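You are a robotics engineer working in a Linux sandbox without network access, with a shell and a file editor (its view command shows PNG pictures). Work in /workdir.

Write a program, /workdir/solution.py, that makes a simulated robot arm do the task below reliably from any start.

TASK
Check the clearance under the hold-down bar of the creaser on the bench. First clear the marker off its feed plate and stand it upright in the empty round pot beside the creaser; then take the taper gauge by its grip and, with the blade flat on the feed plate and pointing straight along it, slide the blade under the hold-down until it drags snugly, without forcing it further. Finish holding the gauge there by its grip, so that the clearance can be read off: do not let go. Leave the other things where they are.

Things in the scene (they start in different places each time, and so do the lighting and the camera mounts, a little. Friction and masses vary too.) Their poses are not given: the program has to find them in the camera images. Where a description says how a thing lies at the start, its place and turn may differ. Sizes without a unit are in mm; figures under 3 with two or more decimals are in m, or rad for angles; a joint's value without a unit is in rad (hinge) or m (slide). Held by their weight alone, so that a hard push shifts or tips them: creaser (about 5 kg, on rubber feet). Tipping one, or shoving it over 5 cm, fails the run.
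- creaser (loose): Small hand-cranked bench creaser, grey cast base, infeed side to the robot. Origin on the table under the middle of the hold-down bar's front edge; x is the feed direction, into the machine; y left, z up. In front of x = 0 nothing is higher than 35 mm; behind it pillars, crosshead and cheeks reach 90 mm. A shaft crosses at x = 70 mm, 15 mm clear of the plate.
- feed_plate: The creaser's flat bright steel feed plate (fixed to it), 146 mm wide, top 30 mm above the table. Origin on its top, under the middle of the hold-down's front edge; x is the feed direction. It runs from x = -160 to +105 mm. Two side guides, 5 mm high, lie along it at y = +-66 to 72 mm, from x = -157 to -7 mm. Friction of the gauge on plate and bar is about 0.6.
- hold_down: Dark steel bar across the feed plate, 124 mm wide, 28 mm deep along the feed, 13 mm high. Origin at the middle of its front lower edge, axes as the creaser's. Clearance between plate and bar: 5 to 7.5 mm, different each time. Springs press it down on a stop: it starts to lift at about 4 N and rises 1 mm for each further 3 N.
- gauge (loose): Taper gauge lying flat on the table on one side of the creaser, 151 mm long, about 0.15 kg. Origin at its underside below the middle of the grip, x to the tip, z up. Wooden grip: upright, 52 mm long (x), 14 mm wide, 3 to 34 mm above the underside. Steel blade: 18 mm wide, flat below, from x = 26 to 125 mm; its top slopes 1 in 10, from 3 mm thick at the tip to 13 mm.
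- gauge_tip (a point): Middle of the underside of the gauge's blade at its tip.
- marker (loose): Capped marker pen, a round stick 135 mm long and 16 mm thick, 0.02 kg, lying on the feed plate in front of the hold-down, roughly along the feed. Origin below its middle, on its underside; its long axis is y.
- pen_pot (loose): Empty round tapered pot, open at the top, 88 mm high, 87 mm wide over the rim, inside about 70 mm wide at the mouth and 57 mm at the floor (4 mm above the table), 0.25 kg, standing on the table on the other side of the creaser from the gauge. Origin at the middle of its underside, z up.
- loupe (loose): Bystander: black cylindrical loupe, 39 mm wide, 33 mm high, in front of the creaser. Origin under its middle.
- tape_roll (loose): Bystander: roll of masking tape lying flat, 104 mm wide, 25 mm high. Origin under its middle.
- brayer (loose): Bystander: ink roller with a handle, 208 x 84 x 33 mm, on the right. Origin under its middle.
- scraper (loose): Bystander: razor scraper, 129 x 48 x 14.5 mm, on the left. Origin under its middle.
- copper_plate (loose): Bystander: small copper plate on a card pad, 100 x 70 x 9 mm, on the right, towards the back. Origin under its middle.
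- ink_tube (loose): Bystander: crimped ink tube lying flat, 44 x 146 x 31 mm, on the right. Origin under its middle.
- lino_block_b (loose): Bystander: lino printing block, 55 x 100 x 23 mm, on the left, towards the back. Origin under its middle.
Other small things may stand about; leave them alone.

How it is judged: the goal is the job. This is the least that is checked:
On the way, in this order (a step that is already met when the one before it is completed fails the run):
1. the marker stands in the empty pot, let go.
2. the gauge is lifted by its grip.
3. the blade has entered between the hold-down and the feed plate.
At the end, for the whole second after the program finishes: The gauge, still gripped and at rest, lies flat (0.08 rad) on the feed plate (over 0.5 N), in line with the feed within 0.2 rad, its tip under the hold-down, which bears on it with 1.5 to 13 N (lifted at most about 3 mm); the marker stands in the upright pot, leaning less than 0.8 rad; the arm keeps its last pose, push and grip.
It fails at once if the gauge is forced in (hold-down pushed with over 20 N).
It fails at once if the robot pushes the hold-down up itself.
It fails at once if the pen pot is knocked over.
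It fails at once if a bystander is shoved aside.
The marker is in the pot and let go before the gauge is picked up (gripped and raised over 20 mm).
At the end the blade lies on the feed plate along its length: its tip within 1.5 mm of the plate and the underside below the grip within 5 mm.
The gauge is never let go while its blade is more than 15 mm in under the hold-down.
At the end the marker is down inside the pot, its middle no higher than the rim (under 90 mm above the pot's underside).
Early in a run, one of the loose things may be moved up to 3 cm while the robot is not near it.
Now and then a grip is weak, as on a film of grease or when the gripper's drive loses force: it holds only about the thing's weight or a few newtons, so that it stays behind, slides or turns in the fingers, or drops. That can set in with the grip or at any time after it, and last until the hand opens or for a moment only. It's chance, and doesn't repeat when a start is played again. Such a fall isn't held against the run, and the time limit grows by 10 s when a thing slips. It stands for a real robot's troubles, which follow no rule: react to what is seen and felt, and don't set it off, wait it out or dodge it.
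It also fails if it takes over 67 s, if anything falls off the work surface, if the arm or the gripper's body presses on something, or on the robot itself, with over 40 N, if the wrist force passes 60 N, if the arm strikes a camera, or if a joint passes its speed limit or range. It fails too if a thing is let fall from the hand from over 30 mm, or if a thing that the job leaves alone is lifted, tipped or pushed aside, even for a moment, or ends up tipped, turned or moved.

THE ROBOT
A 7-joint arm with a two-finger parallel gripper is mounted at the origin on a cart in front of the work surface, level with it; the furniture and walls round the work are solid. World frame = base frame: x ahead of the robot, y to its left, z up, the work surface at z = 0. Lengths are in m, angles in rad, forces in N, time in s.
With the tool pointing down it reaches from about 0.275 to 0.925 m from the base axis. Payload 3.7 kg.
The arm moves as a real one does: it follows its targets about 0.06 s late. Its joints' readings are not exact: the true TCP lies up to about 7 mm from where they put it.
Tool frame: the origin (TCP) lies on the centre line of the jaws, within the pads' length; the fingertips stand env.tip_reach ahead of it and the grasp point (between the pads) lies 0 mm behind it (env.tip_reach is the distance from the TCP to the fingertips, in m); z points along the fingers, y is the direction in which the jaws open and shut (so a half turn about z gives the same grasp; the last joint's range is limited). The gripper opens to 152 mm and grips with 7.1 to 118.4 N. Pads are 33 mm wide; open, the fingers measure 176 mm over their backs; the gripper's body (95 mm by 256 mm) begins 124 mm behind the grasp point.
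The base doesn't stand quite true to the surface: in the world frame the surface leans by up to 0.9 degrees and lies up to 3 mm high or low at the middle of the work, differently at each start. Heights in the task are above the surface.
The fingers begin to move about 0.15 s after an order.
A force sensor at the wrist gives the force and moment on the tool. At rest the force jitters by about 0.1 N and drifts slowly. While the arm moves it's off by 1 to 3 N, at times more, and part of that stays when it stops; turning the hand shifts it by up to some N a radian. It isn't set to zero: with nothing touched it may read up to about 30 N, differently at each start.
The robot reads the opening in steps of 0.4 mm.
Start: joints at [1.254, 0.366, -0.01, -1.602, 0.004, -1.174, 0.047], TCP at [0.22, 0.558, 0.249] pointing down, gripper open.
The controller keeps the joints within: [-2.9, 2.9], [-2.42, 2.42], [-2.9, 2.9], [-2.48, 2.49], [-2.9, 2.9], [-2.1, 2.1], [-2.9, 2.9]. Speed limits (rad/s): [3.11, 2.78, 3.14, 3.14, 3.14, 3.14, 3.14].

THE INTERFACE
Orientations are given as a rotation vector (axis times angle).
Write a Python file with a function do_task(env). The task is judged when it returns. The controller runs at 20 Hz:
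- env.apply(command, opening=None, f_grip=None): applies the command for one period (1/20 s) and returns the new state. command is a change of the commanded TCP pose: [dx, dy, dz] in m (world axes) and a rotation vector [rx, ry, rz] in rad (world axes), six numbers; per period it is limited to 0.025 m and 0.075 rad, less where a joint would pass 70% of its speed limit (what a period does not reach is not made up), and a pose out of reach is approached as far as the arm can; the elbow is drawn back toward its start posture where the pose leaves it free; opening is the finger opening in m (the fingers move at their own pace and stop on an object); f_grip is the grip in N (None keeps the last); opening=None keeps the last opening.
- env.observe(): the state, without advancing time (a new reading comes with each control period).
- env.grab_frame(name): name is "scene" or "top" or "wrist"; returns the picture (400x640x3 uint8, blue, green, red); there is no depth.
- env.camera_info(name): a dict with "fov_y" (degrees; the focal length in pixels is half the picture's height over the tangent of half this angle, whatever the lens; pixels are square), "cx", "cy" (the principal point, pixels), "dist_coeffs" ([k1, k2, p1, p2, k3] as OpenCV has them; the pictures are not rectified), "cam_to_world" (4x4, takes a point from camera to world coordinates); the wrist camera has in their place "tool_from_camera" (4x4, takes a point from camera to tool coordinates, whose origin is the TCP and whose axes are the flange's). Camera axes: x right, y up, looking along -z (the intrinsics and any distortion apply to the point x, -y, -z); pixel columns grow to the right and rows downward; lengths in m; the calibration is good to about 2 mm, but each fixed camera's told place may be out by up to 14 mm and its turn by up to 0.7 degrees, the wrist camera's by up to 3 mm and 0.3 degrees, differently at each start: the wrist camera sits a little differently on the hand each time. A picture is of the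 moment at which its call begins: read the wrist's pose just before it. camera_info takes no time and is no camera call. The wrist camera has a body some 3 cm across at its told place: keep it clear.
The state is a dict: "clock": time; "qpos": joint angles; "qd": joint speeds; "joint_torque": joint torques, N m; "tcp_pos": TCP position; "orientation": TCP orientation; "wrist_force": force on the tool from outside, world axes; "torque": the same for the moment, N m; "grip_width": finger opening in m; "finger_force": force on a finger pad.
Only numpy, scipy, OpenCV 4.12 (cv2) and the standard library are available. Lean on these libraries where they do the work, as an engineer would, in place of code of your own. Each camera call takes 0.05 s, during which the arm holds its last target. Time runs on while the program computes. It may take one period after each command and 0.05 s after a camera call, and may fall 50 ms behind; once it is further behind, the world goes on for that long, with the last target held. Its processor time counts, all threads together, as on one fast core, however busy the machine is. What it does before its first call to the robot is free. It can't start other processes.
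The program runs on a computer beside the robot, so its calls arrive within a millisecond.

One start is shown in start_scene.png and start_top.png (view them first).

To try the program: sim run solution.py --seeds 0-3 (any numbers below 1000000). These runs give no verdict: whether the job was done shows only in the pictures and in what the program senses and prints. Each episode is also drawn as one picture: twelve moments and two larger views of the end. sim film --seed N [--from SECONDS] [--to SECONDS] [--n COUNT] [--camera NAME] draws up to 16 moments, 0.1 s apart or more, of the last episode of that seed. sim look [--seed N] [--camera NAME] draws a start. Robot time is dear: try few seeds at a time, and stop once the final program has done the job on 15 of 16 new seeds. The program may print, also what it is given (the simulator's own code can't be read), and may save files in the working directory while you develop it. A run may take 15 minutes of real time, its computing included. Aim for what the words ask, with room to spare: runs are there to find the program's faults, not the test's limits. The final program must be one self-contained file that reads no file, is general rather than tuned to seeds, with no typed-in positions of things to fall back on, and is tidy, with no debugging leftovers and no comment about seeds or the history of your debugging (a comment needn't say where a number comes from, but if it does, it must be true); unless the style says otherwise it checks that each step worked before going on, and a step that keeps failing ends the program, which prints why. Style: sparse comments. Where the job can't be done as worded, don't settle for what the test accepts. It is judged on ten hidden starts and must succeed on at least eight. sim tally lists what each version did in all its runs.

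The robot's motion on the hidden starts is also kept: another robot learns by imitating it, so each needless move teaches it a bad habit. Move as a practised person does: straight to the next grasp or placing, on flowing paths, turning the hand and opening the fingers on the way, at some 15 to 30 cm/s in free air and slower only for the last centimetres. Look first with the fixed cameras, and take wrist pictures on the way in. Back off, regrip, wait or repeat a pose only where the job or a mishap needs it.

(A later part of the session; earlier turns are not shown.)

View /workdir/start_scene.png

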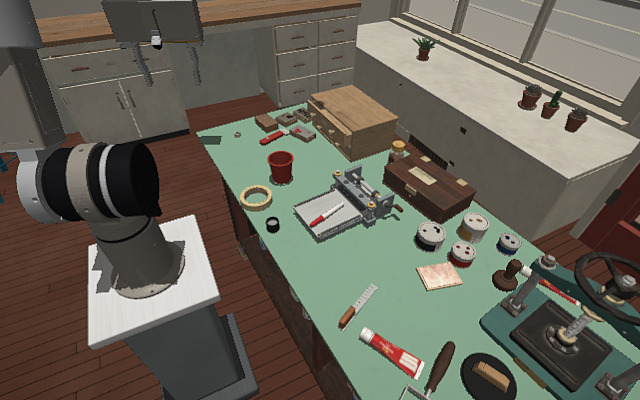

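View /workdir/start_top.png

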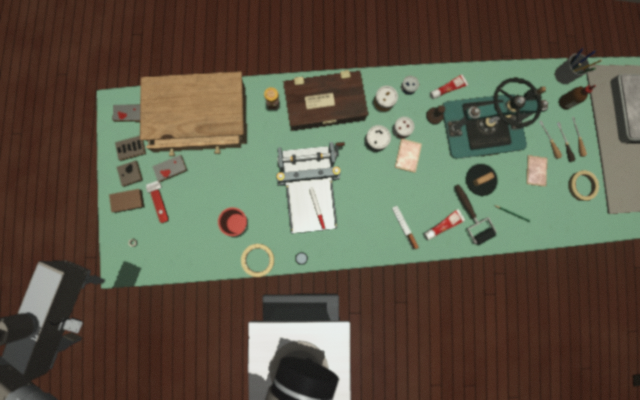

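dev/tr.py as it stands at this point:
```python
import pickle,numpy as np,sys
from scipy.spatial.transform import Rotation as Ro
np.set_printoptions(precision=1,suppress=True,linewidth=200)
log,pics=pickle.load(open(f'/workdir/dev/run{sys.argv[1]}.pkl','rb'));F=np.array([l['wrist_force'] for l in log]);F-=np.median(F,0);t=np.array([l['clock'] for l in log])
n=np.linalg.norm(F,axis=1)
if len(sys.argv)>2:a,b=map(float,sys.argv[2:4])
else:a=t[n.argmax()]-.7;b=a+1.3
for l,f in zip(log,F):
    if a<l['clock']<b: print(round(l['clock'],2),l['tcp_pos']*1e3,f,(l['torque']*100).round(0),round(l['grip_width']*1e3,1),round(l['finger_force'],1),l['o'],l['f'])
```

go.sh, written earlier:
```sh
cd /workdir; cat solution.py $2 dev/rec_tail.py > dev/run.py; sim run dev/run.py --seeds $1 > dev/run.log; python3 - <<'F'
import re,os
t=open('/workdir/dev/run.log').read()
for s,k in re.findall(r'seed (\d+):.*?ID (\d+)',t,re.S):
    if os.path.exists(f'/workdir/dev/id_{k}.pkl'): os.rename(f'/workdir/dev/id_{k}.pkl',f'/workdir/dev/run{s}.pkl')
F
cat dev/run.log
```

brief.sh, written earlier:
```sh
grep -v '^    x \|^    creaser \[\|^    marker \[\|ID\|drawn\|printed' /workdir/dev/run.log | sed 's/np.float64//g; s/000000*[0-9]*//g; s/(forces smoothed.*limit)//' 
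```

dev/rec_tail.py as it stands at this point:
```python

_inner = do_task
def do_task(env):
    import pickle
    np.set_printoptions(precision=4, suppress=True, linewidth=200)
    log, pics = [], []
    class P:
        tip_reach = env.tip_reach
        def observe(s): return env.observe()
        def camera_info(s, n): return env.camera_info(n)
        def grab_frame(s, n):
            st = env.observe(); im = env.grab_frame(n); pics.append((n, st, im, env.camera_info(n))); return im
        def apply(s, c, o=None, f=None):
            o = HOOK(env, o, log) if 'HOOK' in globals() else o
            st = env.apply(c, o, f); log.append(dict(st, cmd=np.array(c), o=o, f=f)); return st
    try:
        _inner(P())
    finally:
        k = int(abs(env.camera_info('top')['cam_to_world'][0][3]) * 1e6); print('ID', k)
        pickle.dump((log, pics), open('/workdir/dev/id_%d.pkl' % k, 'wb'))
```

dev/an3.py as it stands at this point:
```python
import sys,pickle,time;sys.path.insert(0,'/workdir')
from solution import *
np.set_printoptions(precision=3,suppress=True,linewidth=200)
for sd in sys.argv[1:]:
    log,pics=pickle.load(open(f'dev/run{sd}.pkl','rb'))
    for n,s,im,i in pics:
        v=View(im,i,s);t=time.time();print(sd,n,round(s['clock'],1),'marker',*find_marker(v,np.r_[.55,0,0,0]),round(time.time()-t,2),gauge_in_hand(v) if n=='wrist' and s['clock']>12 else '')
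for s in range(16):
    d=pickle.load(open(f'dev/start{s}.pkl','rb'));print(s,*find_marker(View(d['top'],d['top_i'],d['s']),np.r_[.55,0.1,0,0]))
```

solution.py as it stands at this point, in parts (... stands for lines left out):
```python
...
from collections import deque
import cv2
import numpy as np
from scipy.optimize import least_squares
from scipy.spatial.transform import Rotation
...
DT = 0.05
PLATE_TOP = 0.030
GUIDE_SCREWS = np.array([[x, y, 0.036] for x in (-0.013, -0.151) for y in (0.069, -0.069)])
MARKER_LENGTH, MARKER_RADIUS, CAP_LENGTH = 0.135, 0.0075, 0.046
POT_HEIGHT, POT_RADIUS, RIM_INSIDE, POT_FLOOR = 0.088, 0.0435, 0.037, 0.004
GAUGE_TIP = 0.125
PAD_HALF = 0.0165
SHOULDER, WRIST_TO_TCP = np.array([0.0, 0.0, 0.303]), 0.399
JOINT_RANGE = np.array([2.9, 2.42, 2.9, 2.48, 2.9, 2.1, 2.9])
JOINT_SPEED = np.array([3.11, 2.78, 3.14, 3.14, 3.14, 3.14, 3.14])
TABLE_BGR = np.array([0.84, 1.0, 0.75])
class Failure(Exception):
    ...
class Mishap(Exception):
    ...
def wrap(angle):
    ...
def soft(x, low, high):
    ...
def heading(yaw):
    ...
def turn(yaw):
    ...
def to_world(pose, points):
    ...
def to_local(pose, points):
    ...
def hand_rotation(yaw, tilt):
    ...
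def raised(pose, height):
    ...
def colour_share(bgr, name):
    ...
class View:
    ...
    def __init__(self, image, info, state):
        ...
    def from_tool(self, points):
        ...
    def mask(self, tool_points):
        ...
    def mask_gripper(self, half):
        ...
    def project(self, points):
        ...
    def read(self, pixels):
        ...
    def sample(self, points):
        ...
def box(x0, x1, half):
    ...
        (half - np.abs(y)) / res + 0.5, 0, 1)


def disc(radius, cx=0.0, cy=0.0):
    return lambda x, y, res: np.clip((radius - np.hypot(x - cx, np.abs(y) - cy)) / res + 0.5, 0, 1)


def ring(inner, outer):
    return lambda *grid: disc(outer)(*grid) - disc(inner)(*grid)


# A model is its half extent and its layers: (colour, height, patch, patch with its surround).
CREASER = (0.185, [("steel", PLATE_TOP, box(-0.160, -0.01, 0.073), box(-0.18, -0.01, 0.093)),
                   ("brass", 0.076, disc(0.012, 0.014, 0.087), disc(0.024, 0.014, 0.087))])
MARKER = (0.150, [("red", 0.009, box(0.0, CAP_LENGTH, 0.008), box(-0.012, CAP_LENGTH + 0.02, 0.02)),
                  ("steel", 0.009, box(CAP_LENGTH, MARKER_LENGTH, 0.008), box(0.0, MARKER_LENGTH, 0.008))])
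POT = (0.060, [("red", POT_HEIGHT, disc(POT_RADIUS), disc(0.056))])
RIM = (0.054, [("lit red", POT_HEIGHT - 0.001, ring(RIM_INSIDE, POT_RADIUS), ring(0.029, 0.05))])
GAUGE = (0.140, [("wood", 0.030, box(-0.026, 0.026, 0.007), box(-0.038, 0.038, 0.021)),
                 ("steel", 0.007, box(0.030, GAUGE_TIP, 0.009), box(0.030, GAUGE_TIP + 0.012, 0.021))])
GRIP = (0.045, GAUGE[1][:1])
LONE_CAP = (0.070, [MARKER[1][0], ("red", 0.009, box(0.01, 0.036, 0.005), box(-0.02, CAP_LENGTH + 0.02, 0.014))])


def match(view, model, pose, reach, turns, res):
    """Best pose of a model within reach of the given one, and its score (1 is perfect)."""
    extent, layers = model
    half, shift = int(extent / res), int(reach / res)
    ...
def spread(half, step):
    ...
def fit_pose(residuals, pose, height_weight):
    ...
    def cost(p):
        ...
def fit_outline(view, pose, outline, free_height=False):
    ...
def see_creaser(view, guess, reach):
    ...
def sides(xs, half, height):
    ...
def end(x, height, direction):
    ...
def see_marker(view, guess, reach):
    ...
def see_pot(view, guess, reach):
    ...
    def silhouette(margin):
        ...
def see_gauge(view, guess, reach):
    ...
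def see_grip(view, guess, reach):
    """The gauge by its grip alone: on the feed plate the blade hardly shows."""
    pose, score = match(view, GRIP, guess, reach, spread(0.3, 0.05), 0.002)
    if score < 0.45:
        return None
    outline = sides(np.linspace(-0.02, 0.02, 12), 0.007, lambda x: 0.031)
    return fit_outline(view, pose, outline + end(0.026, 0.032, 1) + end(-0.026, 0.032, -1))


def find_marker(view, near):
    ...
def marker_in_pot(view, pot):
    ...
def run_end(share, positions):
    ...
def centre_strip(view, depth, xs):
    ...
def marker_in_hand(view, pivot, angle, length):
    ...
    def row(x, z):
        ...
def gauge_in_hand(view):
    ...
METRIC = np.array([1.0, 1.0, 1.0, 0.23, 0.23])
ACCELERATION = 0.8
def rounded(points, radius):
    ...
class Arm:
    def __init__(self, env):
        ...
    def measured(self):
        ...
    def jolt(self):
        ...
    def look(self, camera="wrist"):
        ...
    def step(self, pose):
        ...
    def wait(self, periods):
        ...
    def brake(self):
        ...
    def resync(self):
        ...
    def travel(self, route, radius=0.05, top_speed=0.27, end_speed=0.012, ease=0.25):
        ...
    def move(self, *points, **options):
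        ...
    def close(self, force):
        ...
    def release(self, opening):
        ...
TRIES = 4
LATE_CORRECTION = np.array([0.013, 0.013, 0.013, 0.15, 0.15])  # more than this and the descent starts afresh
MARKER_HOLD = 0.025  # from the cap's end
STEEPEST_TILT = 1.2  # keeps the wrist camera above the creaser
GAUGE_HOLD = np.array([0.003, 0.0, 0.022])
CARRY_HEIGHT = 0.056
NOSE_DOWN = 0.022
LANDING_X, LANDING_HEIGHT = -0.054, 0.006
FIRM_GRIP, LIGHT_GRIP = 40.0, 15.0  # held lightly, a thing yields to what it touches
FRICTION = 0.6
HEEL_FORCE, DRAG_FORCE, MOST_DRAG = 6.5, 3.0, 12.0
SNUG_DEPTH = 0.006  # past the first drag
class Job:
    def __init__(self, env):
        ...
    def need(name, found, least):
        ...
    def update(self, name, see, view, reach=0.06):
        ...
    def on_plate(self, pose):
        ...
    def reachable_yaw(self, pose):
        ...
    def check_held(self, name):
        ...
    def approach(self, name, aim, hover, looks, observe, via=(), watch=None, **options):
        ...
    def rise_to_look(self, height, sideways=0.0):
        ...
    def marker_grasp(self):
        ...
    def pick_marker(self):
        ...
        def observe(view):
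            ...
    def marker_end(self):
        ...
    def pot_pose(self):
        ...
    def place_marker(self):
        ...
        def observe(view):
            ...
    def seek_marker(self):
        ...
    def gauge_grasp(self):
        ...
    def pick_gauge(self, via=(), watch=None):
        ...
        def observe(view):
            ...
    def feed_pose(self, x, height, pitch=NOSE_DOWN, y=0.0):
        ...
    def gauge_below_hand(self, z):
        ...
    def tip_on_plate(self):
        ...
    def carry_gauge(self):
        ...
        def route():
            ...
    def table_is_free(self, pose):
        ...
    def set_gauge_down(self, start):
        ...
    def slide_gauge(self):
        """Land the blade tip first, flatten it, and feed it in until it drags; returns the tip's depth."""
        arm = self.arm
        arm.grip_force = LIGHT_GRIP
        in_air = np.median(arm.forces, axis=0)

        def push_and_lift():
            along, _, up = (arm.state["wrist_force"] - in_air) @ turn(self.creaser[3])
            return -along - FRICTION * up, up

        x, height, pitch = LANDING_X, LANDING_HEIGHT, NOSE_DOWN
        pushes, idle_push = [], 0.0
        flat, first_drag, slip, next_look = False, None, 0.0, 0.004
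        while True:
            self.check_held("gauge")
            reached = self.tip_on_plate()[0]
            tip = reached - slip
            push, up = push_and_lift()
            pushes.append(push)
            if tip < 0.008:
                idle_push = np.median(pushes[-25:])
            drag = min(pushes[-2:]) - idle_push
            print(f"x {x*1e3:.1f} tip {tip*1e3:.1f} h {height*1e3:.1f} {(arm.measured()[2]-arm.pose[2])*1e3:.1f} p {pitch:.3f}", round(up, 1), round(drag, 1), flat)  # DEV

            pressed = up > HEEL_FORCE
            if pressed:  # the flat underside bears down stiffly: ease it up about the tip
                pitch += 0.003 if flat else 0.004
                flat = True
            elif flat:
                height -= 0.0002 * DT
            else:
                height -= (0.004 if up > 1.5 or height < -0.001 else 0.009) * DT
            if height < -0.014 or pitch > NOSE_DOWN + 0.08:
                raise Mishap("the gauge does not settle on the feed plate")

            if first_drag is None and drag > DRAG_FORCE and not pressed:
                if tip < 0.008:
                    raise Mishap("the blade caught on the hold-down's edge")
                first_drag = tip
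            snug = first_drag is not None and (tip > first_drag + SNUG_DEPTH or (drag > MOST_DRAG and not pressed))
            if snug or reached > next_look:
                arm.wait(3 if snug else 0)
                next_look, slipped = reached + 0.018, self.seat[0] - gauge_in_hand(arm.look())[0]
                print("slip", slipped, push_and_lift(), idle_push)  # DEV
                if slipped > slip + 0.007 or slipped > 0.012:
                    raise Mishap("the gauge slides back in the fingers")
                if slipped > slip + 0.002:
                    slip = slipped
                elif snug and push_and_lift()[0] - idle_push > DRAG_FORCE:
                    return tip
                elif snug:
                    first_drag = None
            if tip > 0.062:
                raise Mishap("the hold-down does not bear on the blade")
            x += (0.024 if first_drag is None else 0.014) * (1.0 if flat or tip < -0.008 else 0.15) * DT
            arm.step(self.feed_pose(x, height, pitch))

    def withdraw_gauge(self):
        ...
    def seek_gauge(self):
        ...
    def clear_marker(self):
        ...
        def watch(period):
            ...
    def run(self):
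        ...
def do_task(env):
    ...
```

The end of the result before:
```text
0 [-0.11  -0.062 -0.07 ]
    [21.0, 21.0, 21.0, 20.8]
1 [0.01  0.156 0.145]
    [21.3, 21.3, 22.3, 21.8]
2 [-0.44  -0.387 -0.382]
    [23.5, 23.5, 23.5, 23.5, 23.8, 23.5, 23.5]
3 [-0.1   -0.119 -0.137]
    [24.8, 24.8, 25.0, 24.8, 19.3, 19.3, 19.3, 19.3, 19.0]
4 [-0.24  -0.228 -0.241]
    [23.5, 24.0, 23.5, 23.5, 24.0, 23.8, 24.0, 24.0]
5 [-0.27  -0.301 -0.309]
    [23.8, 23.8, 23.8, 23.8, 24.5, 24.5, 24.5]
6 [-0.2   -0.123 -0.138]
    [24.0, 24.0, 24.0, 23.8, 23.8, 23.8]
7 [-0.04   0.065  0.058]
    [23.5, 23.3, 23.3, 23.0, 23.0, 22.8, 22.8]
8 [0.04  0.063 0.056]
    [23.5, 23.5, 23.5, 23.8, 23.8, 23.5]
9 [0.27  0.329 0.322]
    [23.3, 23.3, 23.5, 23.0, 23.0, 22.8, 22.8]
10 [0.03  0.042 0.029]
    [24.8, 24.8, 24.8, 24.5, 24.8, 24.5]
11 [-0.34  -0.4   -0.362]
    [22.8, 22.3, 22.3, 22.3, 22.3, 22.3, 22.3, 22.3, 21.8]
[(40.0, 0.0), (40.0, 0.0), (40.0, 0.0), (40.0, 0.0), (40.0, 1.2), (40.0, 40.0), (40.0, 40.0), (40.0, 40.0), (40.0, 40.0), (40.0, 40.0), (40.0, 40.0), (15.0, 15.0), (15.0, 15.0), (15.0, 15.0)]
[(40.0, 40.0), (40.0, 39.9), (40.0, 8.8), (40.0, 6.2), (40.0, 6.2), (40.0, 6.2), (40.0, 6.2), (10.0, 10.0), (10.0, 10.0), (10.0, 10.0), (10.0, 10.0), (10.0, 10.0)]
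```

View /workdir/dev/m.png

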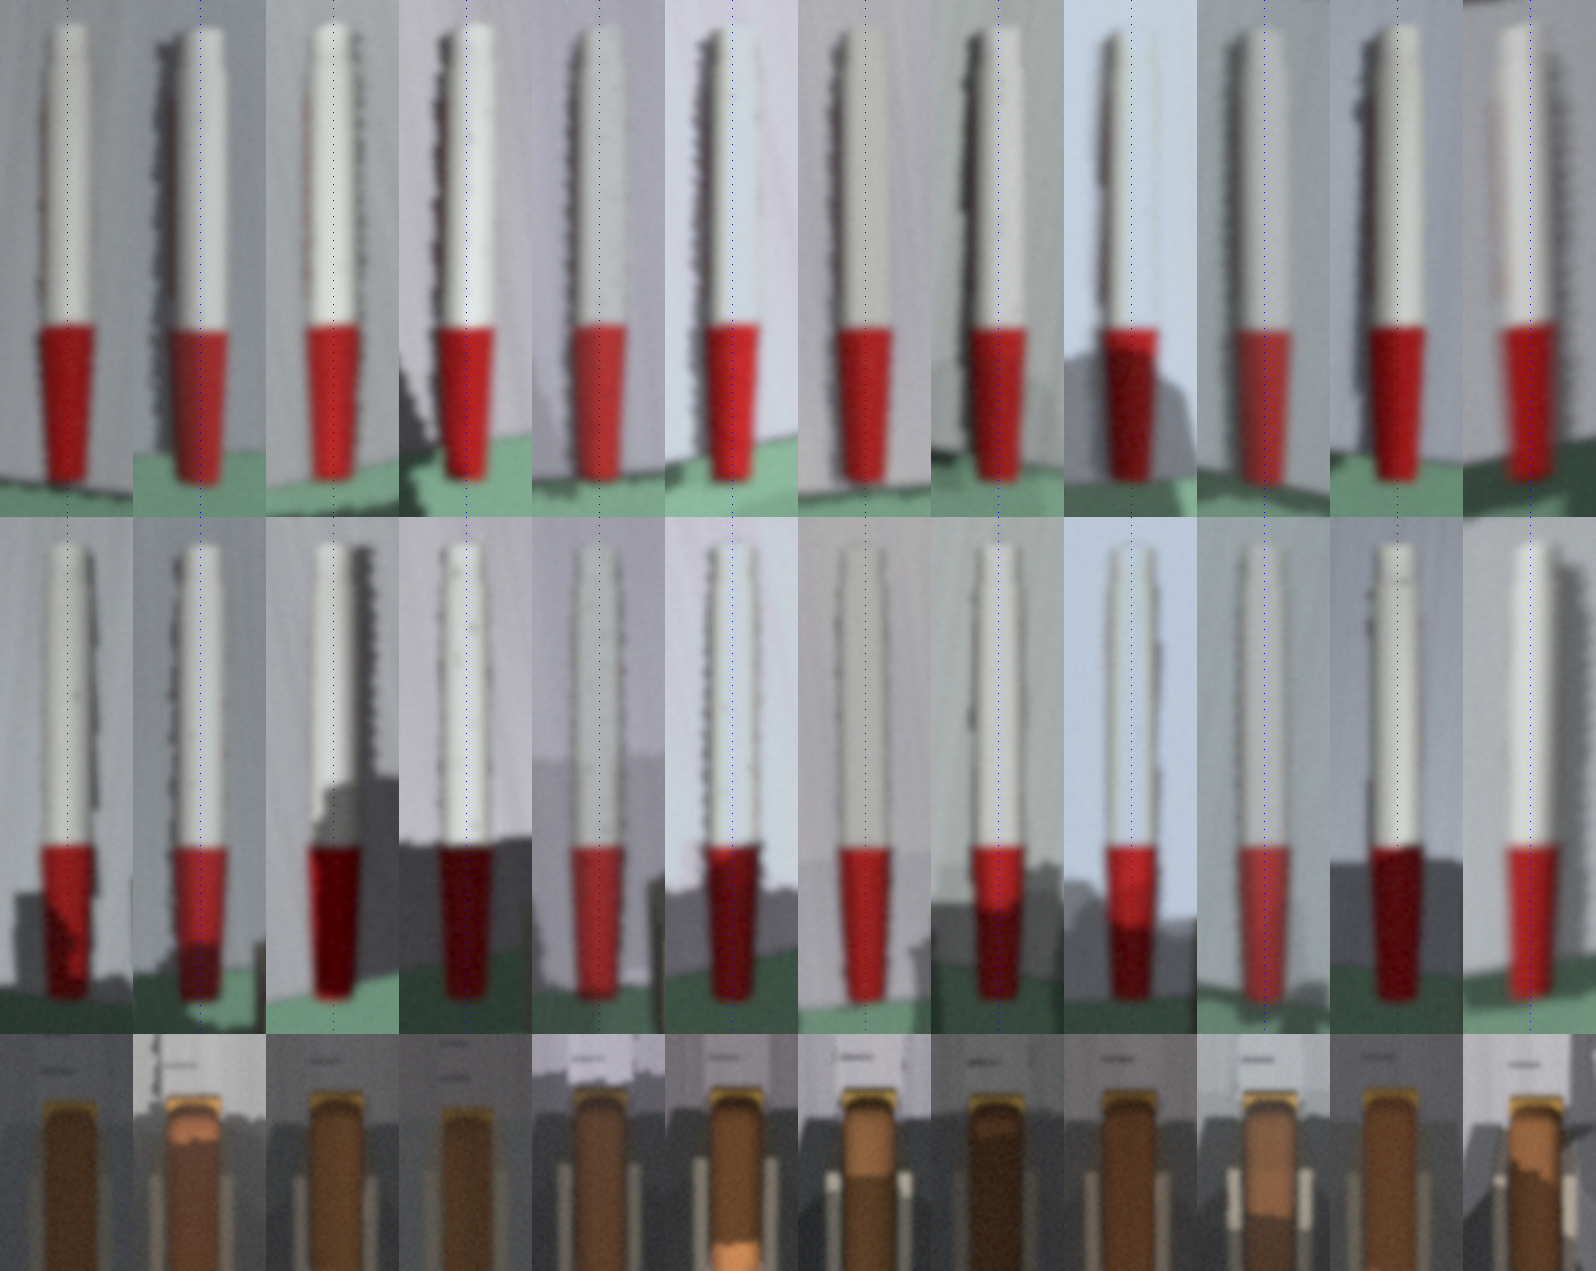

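```bash
cd /workdir; python3 - <<'E'
exec(open('dev/ed.py').read())
rep('''            if first_drag is None and drag > DRAG_FORCE and not pressed:''','''            feeble = feeble + 1 if arm.state["finger_force"] < 0.5 * LIGHT_GRIP else 0
            if feeble > 4 and first_drag is None:
                raise Mishap("the grip has lost its force")
            if first_drag is None and drag > DRAG_FORCE and not pressed:''')
rep("pushes, idle_push = [], 0.0","pushes, idle_push, feeble = [], 0.0, 0")
save()
t=open('dev/rec_tail.py').read()
t=t.replace("log.append(dict(st, cmd=np.array(c), o=o, f=f)); return st","log.append(dict(st, cmd=np.array(c), o=o, f=f)); return SPOOF(st, f) if 'SPOOF' in globals() else st")
t=t.replace("def observe(s): return env.observe()","def observe(s): return SPOOF(env.observe(), log[-1]['f'] if log else 0) if 'SPOOF' in globals() else env.observe()")
open('dev/rec_tail.py','w').write(t)
E
cat > dev/mkinj.py <<'E'
import sys,pickle
# seed:grasp number:delay:periods:opening offset
plan={}
for a in sys.argv[1:]:
    sd,g,d,n,off=a.split(':');k=int(abs(pickle.load(open(f'/workdir/dev/start{sd}.pkl','rb'))['top_i']['cam_to_world'][0][3])*1e6);plan[k]=(int(g),float(d),int(n),float(off))
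open('/workdir/dev/inj.py','w').write(f'''
PLAN={plan}
H=dict(n=0,t=None,on=False,left=None,w=0,act=False)
def HOOK(env,o,log):
    g,d,n,off=PLAN[int(abs(env.camera_info('top')['cam_to_world'][0][3])*1e6)];s=env.observe()
    if o==0 and s['finger_force']>5 and not H['on']: H.update(on=True,n=H['n']+1,t=s['clock'])
    if o: 
        H['on']=False
        if H['left'] is not None: H['left']=0
    if H['n']==g and H['left'] is None and s['clock']>H['t']+d: H.update(left=n,w=s['grip_width']);print('INJECT',s['clock'],g,d,n,off)
    H['act']=bool(H['left'])
    if H['left']: H['left']-=1;H['tl']=s['clock'];return H['w']+off
    return o
def SPOOF(st,f):
    return dict(st,finger_force=f) if st['clock']<H.get('tl',-1)+.4 and f else st
''')
E
python3 dev/mkinj.py 0:1:0.0:6:0.004 1:1:1.3:6:0.004 2:1:0.6:1:0.0006 3:2:0.9:6:0.004 4:2:0.7:1:0.0003 5:2:2.6:200:0.0001; bash dev/go.sh 0-5 dev/inj.py >/dev/null; bash dev/brief.sh
```

```text
seed 0: ran (23.47 s, 0.23 s of it while the program computed)
  peaks : {'wrist_N': 14.0, 'joint_speed': 0.36}
    pot [ 0.4875  0.3015  0.0073 -1.9274] 3.58
    width 0.013192 [-0.0001  0.0008  0.0002 -0.0022  0.0006]
    INJECT 3.9333 1 0.0 6 0.004
    At 4.5 s: the marker is not in the fingers.
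    pot [ 0.497   0.3134  0.0089 -1.7927] 6.23
    width 0.013192 [0.0005 0.0005 0.001  0.0008 0.002 ]
    in hand 0.22 0.11
    pot [ 0.4984  0.3168  0.0094 -1.1281] 8.03
    in hand 0.22 0.111
    pot [ 0.4994  0.3154  0.0114 -1.2395] 8.58
    in hand 0.22 0.111
    pot [ 0.4995  0.318   0.0099 -1.4815] 9.13
    gauge [ 0.4568 -0.3211  0.0002 -0.5399] 13.23
    gauge [ 0.4556 -0.3201 -0.0045 -0.5573] 13.83
    width 0.013968 seat ((0.02375), (0.1225)) [0.0029 0.0004 0.0231]
    seat 0.024 0.1225 0.0 False
    seat 0.024 0.1225 0.0 False
    seat 0.024 0.12275 0.0 False
    slip -0.00025 ((-0.3646777994620215), (0.2668036090075674)) 0.0073127699951962555
    slip -0.00025 ((2.7113354878263918), (2.7249603558572613)) 0.0073127699951962555
    slip 0.0 ((7.6239118080397565), (4.6856255506783135)) 0.0073127699951962555
    The gauge drags snugly with its tip 31 mm in.
seed 1: ran (25.91 s, 0.16 s of it while the program computed)
  peaks : {'wrist_N': 12.1, 'joint_speed': 0.41}
    pot [ 0.4657 -0.2872 -0.0019  1.8805] 3.78
    width 0.013968 [ 0.0004  0.0004  0.0009 -0.0001  0.002 ]
    INJECT 5.4333 1 1.3 6 0.004
    in hand 0.14 0.11
    pot [ 0.4566 -0.3058  0.0019  1.1743] 5.53
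    At 6.0 s: the marker is not in the fingers.
    pot [ 0.4562 -0.3053  0.0008  0.9359] 7.63
    find [ 0.354  -0.2307 -0.0018  0.75  ] 0.7793912887573242
    pot [ 0.4574 -0.304  -0.      1.5939] 9.28
    width 0.012416 [ 0.001   0.001   0.0005 -0.0045  0.004 ]
    in hand 0.22 0.11
    pot [ 0.4561 -0.3062 -0.0007  1.4603] 10.93
    in hand 0.22 0.11
    pot [ 0.4568 -0.3071  0.0024  1.1658] 11.48
    in hand 0.22 0.11
    pot [ 0.4582 -0.3065  0.0039  1.3389] 12.03
    gauge [ 0.3756  0.2311  0.0004 -0.1846] 16.03
    gauge [ 0.3759  0.2316 -0.003  -0.1857] 16.68
    width 0.013968 seat ((0.02325), (0.12175)) [0.0033 0.0005 0.0228]
    seat 0.02325 0.122 0.0 False
    seat 0.02325 0.12175 0.0 False
    slip 0.00025 ((-0.6881012868893036), (0.6024499937865047)) -0.2952776551088028
    slip 0.00025 ((0.38861218478454057), (-0.43908962834259846)) -0.3175869338888456
    slip 0.0005 ((8.858543043196219), (2.824082377008698)) -0.3175869338888456
    The gauge drags snugly with its tip 33 mm in.
seed 2: ran (28.66 s, 0.11 s of it while the program computed)
  peaks : {'wrist_N': 17.94, 'joint_speed': 0.3}
    pot None 3.91
    width 0.013968 [ 0.0004  0.0003  0.001  -0.0002  0.002 ]
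    INJECT 4.8583 1 0.6 1 0.0006
    in hand 0.17 0.11
    pot [ 0.5655  0.4282  0.006  -1.546 ] 6.21
    in hand 0.17 0.11
    pot [ 0.5657  0.4288  0.0072 -1.5146] 6.71
    in hand 0.17 0.11
    pot [ 0.5665  0.429   0.0082 -1.6338] 7.31
    gauge [ 0.4086 -0.2344 -0.0064 -0.3566] 11.61
    gauge [ 0.4096 -0.2336 -0.0082 -0.3696] 12.26
    width 0.013968 seat ((0.024), (0.12275)) [ 0.0026 -0.0004  0.0229]
    seat 0.02375 0.12275 0.0 False
    seat 0.02375 0.12275 0.0 False
    slip 0.01125 ((-2.0552083750777954), (0.34907273934847716)) -0.4983958681401284
    At 19.3 s: the gauge slides back in the fingers.
    gauge [ 0.3963 -0.0322  0.0271 -0.1705] 20.66
    gauge [ 0.3929 -0.0316  0.027  -0.1681] 20.76
    width 0.013968 seat ((0.02175), (0.15975)) [0.0042 0.0008 0.0241]
    slip 0.0 ((0.5626861146993754), (0.21449057858087883)) 0.33062666374331395
    slip 0.0 ((0.246156390661572), (0.012513121792773418)) 0.3370128204074704
    slip 0.0005 ((7.345970495565266), (10.733862842398436)) 0.3370128204074704
    The gauge drags snugly with its tip 41 mm in.
seed 3: stopped at 20.04 s: the force at the wrist passed 60 N (20.04 s, 0.22 s of it while the program computed)
  peaks : {'wrist_N': 61.7, 'joint_speed': 0.29}
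    pot None 3.78
    width 0.012416 [ 0.0003  0.0004  0.0009 -0.0001  0.002 ]
    in hand 0.13 0.111
    pot [ 0.5156  0.3159  0.0012 -1.5054] 5.88
    in hand 0.13 0.111
    pot [ 0.5157  0.3159  0.0012 -1.4614] 6.43
    in hand 0.13 0.111
    pot [ 0.5157  0.3157  0.0015 -1.6164] 6.98
    gauge [ 0.4387 -0.2872 -0.0062 -0.2143] 11.08
    gauge [ 0.4384 -0.2867 -0.0047 -0.2174] 11.68
    width 0.013968 seat ((0.02525), (0.12325)) [0.0024 0.0008 0.0227]
    seat 0.02525 0.12325 0.0 False
    INJECT 13.8333 2 0.9 6 0.004
    seat -0.024 -0.022 0.37765 False
    At 15.9 s: the gauge slipped in the fingers.
    gauge None 16.38
    find [ 0.3591 -0.1763 -0.0045  0.    ] 0.499624103307724
    find [0.3785 0.0553 0.0255 0.6363] 0.23346391320228577
    find [ 0.3591 -0.1643 -0.0045 -0.2   ] 0.6485236883163452
    gauge [ 0.3564 -0.1654 -0.0194 -0.2143] 18.92
    gauge [ 0.3583 -0.1596 -0.0201 -0.2694] 19.52
    touch 0.00853216349781949
seed 4: ran (21.34 s, 0.09 s of it while the program computed)
  peaks : {'wrist_N': 15.14, 'joint_speed': 0.33}
    pot None 3.74
    width 0.013968 [ 0.0004  0.0004  0.001  -0.0002  0.002 ]
    in hand 0.22 0.11
    pot [ 0.4857  0.3824 -0.0014 -1.3472] 5.69
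    in hand 0.22 0.11
    pot [ 0.4864  0.3824  0.0004 -1.3172] 6.24
    in hand 0.22 0.111
    pot [ 0.4879  0.3828  0.002  -1.4755] 6.84
    gauge [ 0.4188 -0.2853  0.0001 -0.4366] 10.94
    gauge [ 0.4187 -0.2833 -0.0028 -0.473 ] 11.59
    width 0.013968 seat ((0.0235), (0.12275)) [0.003  0.0004 0.023 ]
    seat 0.02375 0.12275 0.0 False
    INJECT 13.4417 2 0.7 1 0.0003
    seat 0.0235 0.12275 0.0 False
    seat 0.0235 0.12275 0.0 False
    slip 0.00025 ((0.11861536315220843), (-0.23576086964658938)) -0.15885203560955113
    slip 0.00025 ((-0.07099149233841842), (0.2104936273327942)) -0.08634117263254124
    slip 0.00025 ((2.342987428290775), (-2.110888422805994)) -0.08634117263254124
    slip 0.00025 ((6.516258225703789), (0.2695256845747007)) -0.08634117263254124
    The gauge drags snugly with its tip 49 mm in.
seed 5: ran (25.62 s, 0.07 s of it while the program computed)
  peaks : {'wrist_N': 17.28, 'joint_speed': 0.33}
    pot None 3.83
    width 0.013968 [0.0004 0.0003 0.001  0.0001 0.002 ]
    in hand 0.22 0.11
    pot [ 0.5388  0.3036  0.0006 -1.3848] 5.78
    in hand 0.22 0.11
    pot [ 0.5378  0.3015  0.0039 -1.427 ] 6.33
    in hand 0.22 0.11
    pot [ 0.5382  0.3048  0.0031 -1.5929] 6.88
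    gauge [ 0.4712 -0.2538  0.0001 -0.3647] 10.72
    gauge [ 0.4688 -0.2518 -0.009  -0.3906] 11.38
    width 0.013968 seat ((0.02375), (0.1225)) [0.0026 0.0006 0.0229]
    seat 0.02375 0.12275 0.0 False
    seat 0.02375 0.1225 0.0 False
    INJECT 15.175 2 2.6 200 0.0001
    slip 0.01475 ((-1.1962671164190175), (2.578481545832999)) -0.7123526645494389
    At 17.2 s: the gauge slides back in the fingers.
    gauge [ 0.4559 -0.0136  0.0265 -0.0932] 17.98
    gauge [ 0.4556 -0.0136  0.0262 -0.0945] 18.07
    width 0.013968 seat ((0.01775), (0.15975)) [0.0031 0.0005 0.0242]
    slip -0.00125 ((0.5454176809489967), (0.14738523213631716)) 0.3179759684400657
    slip -0.00125 ((0.7865793467631763), (-0.9728651167220135)) 0.40766022833378784
    slip -0.001 ((5.740661793579104), (5.318309991963636)) 0.40766022833378784
    The gauge drags snugly with its tip 39 mm in.
6 run
```

```bash
cd /workdir; sim film --seed 3 --from 13.6 --to 20 --n 12 --camera wrist; python3 dev/tr.py 2 15.0 19.4 | cut -c1-90 | awk 'NR%2'
```

```text
picture: /workdir/pics/part_0_3.png
15.01 [335.1 -45.6  73.4] [-0.2 -0.9 -1.3] [17. -4.  2.] 14.0 15.0 0.0 15.0
15.11 [338.  -37.3  72.2] [-1.2 -0.6 -0.5] [12. -3. -1.] 14.0 15.0 0.0 15.0
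15.21 [340.1 -26.3  68.4] [ 1.3  2.6 -1.7] [ 43. -10.   2.] 14.0 15.0 0.0 15.0
15.31 [340.9 -21.4  63.1] [-1.5  1.  -1.5] [37. 14.  2.] 14.0 15.0 0.0 15.0
15.41 [346.7 -21.4  59.8] [ 0.8 -0.6 -1.5] [ 18. -11.  -2.] 14.0 15.0 0.0 15.0
15.51 [351.5 -21.4  58.4] [ 0.   1.1 -1.6] [33. -9.  0.] 14.0 15.0 0.0 15.0
15.61 [354.4 -22.   58.1] [-0.1 -0.1 -1. ] [25. -4.  0.] 14.0 15.0 0.0 15.0
15.71 [357.3 -22.8  57.6] [ 0.4 -0.1 -1.3] [21. -5.  0.] 14.0 15.0 0.0 15.0
15.81 [359.8 -23.3  56.8] [ 0.2  0.3 -1.4] [22. -6. -0.] 14.0 15.0 0.0 15.0
15.91 [362.3 -23.7  55.9] [ 0.4  0.5 -1.5] [22. -5. -0.] 14.0 15.0 0.0 15.0
16.01 [364.7 -24.1  54.9] [ 0.4 -0.5 -1.1] [22. -9. -1.] 14.0 15.0 0.0 15.0
16.11 [366.9 -24.4  54. ] [-0.7 -0.  -1. ] [23. -4. -1.] 14.0 15.0 0.0 15.0
16.21 [369.2 -24.8  53.1] [ 0.2 -0.1 -1.2] [23. -3.  0.] 14.0 15.0 0.0 15.0
16.31 [371.9 -25.2  52.2] [ 0.2  0.1 -0.7] [23. -4.  0.] 14.0 15.0 0.0 15.0
16.41 [374.7 -25.6  51.7] [ 0.1 -0.2 -1.2] [23. -1.  1.] 14.0 15.0 0.0 15.0
16.51 [377.6 -26.1  51.4] [ 0.1 -0.4 -0.9] [24. -0.  2.] 14.0 15.0 0.0 15.0
16.61 [380.5 -26.5  51. ] [-0.3  0.2 -1.3] [22. -1. -1.] 14.0 15.0 0.0 15.0
16.71 [383.3 -26.9  50.6] [-0.5 -0.2 -1.3] [24. -0.  1.] 14.0 15.0 0.0 15.0
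16.81 [385.2 -27.2  50.2] [-1.   0.5  1.3] [48. 17.  1.] 14.0 15.0 0.0 15.0
16.91 [386.7 -27.5  49.8] [-0.9  0.7  1.8] [58. 22.  2.] 14.0 15.0 0.0 15.0
17.01 [388.8 -27.9  49.4] [-0.7  0.9  0.8] [53. 25.  4.] 14.0 15.0 0.0 15.0
17.11 [391.  -28.3  49. ] [-1.1  1.2  0.7] [50. 25.  4.] 14.0 15.0 0.0 15.0
17.21 [393.3 -28.7  48.6] [-1.6  1.   0.4] [47. 26.  4.] 14.0 15.0 0.0 15.0
17.31 [395.1 -29.1  48.2] [-2.4  0.5  2.3] [38. 62.  2.] 14.0 15.9 0.0 15.0
17.41 [397.5 -29.4  47.8] [-2.4  0.7  2.2] [33. 61.  1.] 14.0 15.9 0.0 15.0
17.51 [400.1 -29.7  47.4] [-1.3  0.1  1.5] [32. 46.  1.] 14.0 15.8 0.0 15.0
17.61 [400.7 -29.9  46.9] [-0.9  1.6  1.9] [74. 23.  5.] 14.0 15.6 0.0 15.0
17.71 [400.8 -30.2  46.7] [-0.6  1.   1.7] [73. 19.  5.] 14.0 15.4 0.0 15.0
17.81 [400.8 -30.2  46.4] [-0.9  1.3  2. ] [60. 22.  2.] 14.0 15.5 0.0 15.0
17.91 [400.8 -30.2  45.9] [-1.2  0.9  2.1] [55. 26.  0.] 14.0 15.5 0.0 15.0
18.01 [400.8 -30.2  45.5] [-1.4  0.8  2. ] [51. 33. -2.] 14.0 15.5 0.0 15.0
18.11 [400.9 -30.2  45.1] [-1.5  1.   2. ] [52. 38. -2.] 14.0 15.6 0.0 15.0
18.21 [401.1 -30.3  44.6] [-2.   0.3  2. ] [38. 57.  1.] 14.0 15.9 0.0 15.0
18.31 [402.  -30.4  44.2] [-1.8  0.5  2.3] [34. 55.  2.] 14.0 15.9 0.0 15.0
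18.41 [402.8 -30.5  43.8] [-2.   0.4  2.2] [31. 56.  2.] 14.0 15.9 0.0 15.0
18.51 [403.4 -30.6  43.4] [-2.   0.5  1.6] [31. 56.  1.] 14.0 15.8 0.0 15.0
18.61 [403.9 -30.6  43. ] [-2.3  0.1  1.9] [29. 57.  2.] 14.0 15.8 0.0 15.0
18.71 [404.4 -30.6  42.6] [-2.1  0.4  2.1] [32. 55.  1.] 14.0 15.8 0.0 15.0
18.81 [404.8 -30.7  42.2] [-2.1  0.3  2.2] [33. 56.  1.] 14.0 15.8 0.0 15.0
18.91 [405.2 -30.7  41.8] [-2.   0.3  1.8] [32. 55.  3.] 14.0 15.8 0.0 15.0
19.01 [405.6 -30.8  41.4] [-2.2  0.5  1.8] [34. 55.  1.] 14.0 15.8 0.0 15.0
19.11 [405.9 -30.8  41. ] [-2.3  0.6  3. ] [40. 67.  2.] 14.0 16.3 0.0 15.0
19.21 [406.1 -30.9  40.7] [-10.5   1.9  10.8] [ 73. 243.   3.] 14.0 20.8 0.0 15.0
19.31 [412.  -30.9  41.5] [ 1.4 -0.2 -1.1] [ 22. -19.  -0.] 14.0 15.1 0.0 15.0
```

View /workdir/pics/part_0_3.png

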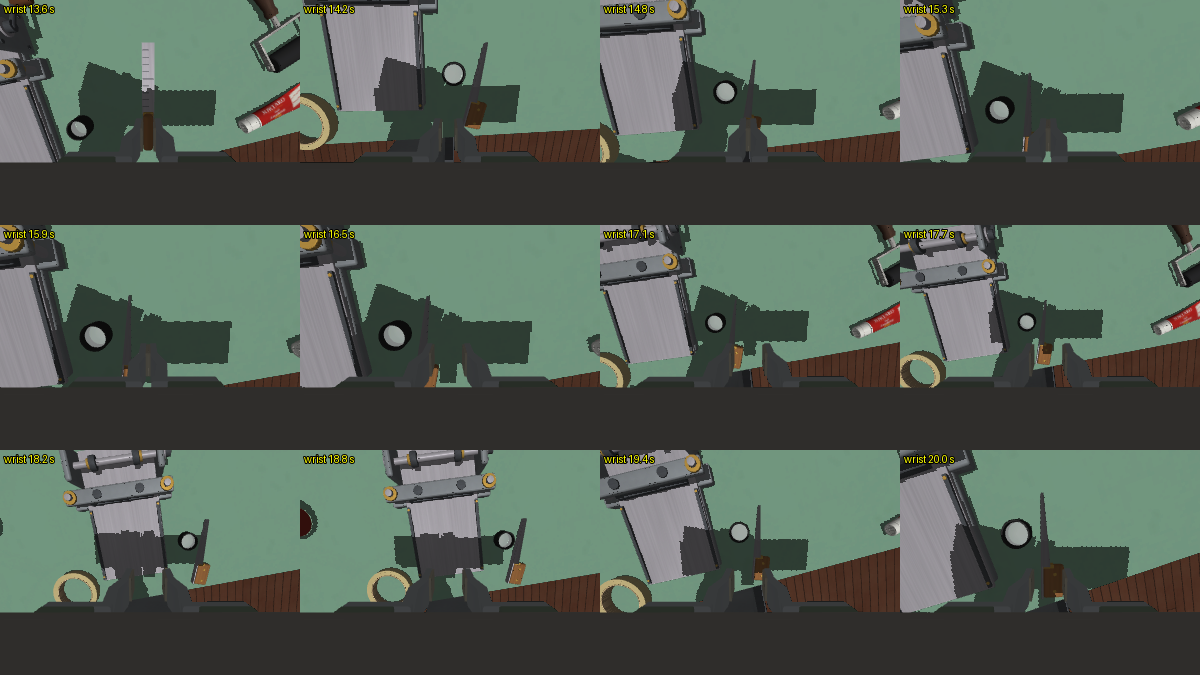

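```bash
cd /workdir; python3 - <<'E'
exec(open('dev/ed.py').read())
rep('''def ring(inner''','''def shifted(shape, offset):
    return lambda x, y, res: shape(x, y - offset(x), res)


def ring(inner''')
rep('''LONE_CAP =''','''TOPPLED = {side: (0.140, [
    ("wood", 0.016, *[shifted(box(-0.026 - m, 0.026 + m, 0.0155 + m), lambda x, s=side: s * 0.0185) for m in (0, 0.012)]),
    ("steel", 0.014, *[shifted(box(0.03, 0.11, half), lambda x, s=side: s * (0.008 - 0.05 * x)) for half in (0.004, 0.016)])])
    for side in (1, -1)}  # by the side to which the grip points; origin on the underside
LONE_CAP =''')
rep("end(0.026, 0.032, 1) + end(-0.026, 0.032, -1))","end(0.0265, 0.014, 1) + end(-0.026, 0.032, -1))")
save()
E
cat > dev/an8.py <<'E'
import sys,pickle;sys.path.insert(0,'/workdir')
from solution import *
np.set_printoptions(precision=3,suppress=True,linewidth=200)
for sd,t0,t1,g in ((3,15,30,[.36,-.17,-.004,0]),(4,10,13,[.42,-.28,0,0]),(1,15,17,[.37,.23,0,0])):
    log,pics=pickle.load(open(f'dev/run{sd}.pkl','rb'))
    for n,s,im,i in pics:
        if t0<s['clock']<t1:
            v=View(im,i,s);print(sd,round(s['clock'],1),v.eye,*[x for m in (GAUGE,TOPPLED[1],TOPPLED[-1]) for x in (lambda r:(r[0],round(r[1],2)))(match(v,m,np.array(g),.1,spread(3.1,.06),.003))])
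E
ls -la dev/run3.pkl; python3 dev/an8.py
```

```text
-rw-r--r-- 1 agent agent 13310070 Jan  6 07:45 dev/run3.pkl
3 17.6 [ 0.523 -0.005  0.281] [ 0.357 -0.143 -0.004  1.4  ] 0.17 [ 0.363 -0.14  -0.004  1.4  ] 0.29 [ 0.345 -0.14  -0.004  1.28 ] 0.21
3 18.4 [ 0.54  -0.008  0.281] [ 0.375 -0.146 -0.004  1.4  ] 0.18 [ 0.381 -0.143 -0.004  1.4  ] 0.28 [ 0.363 -0.143 -0.004  1.28 ] 0.21
3 19.3 [ 0.559 -0.011  0.28 ] [ 0.393 -0.149 -0.004  1.4  ] 0.18 [ 0.399 -0.149 -0.004  1.4  ] 0.29 [ 0.381 -0.149 -0.004  1.28 ] 0.21
3 20.0 [ 0.568 -0.013  0.28 ] [ 0.402 -0.152 -0.004  1.4  ] 0.18 [ 0.408 -0.149 -0.004  1.4  ] 0.29 [ 0.39  -0.149 -0.004  1.28 ] 0.21
4 11.1 [ 0.529 -0.243  0.338] [ 0.42  -0.283  0.    -0.46 ] 0.68 [ 0.411 -0.301  0.    -0.22 ] 0.46 [ 0.426 -0.268  0.    -0.58 ] 0.45
4 11.8 [ 0.495 -0.319  0.345] [ 0.417 -0.283  0.    -0.46 ] 0.79 [ 0.414 -0.295  0.    -0.4  ] 0.45 [ 0.426 -0.271  0.    -0.58 ] 0.43
4 12.9 [ 0.491 -0.324  0.253] [ 0.42  -0.286  0.    -0.46 ] 0.66 [ 0.414 -0.295  0.    -0.4  ] 0.42 [ 0.426 -0.274  0.    -0.58 ] 0.42
1 16.0 [0.532 0.164 0.339] [ 0.379  0.23   0.    -0.16 ] 0.83 [ 0.373  0.218  0.    -0.1  ] 0.49 [ 0.379  0.245  0.    -0.34 ] 0.48
1 16.7 [0.461 0.215 0.342] [ 0.376  0.23   0.    -0.16 ] 0.78 [ 0.373  0.221  0.    -0.1  ] 0.46 [ 0.379  0.245  0.    -0.28 ] 0.45
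```

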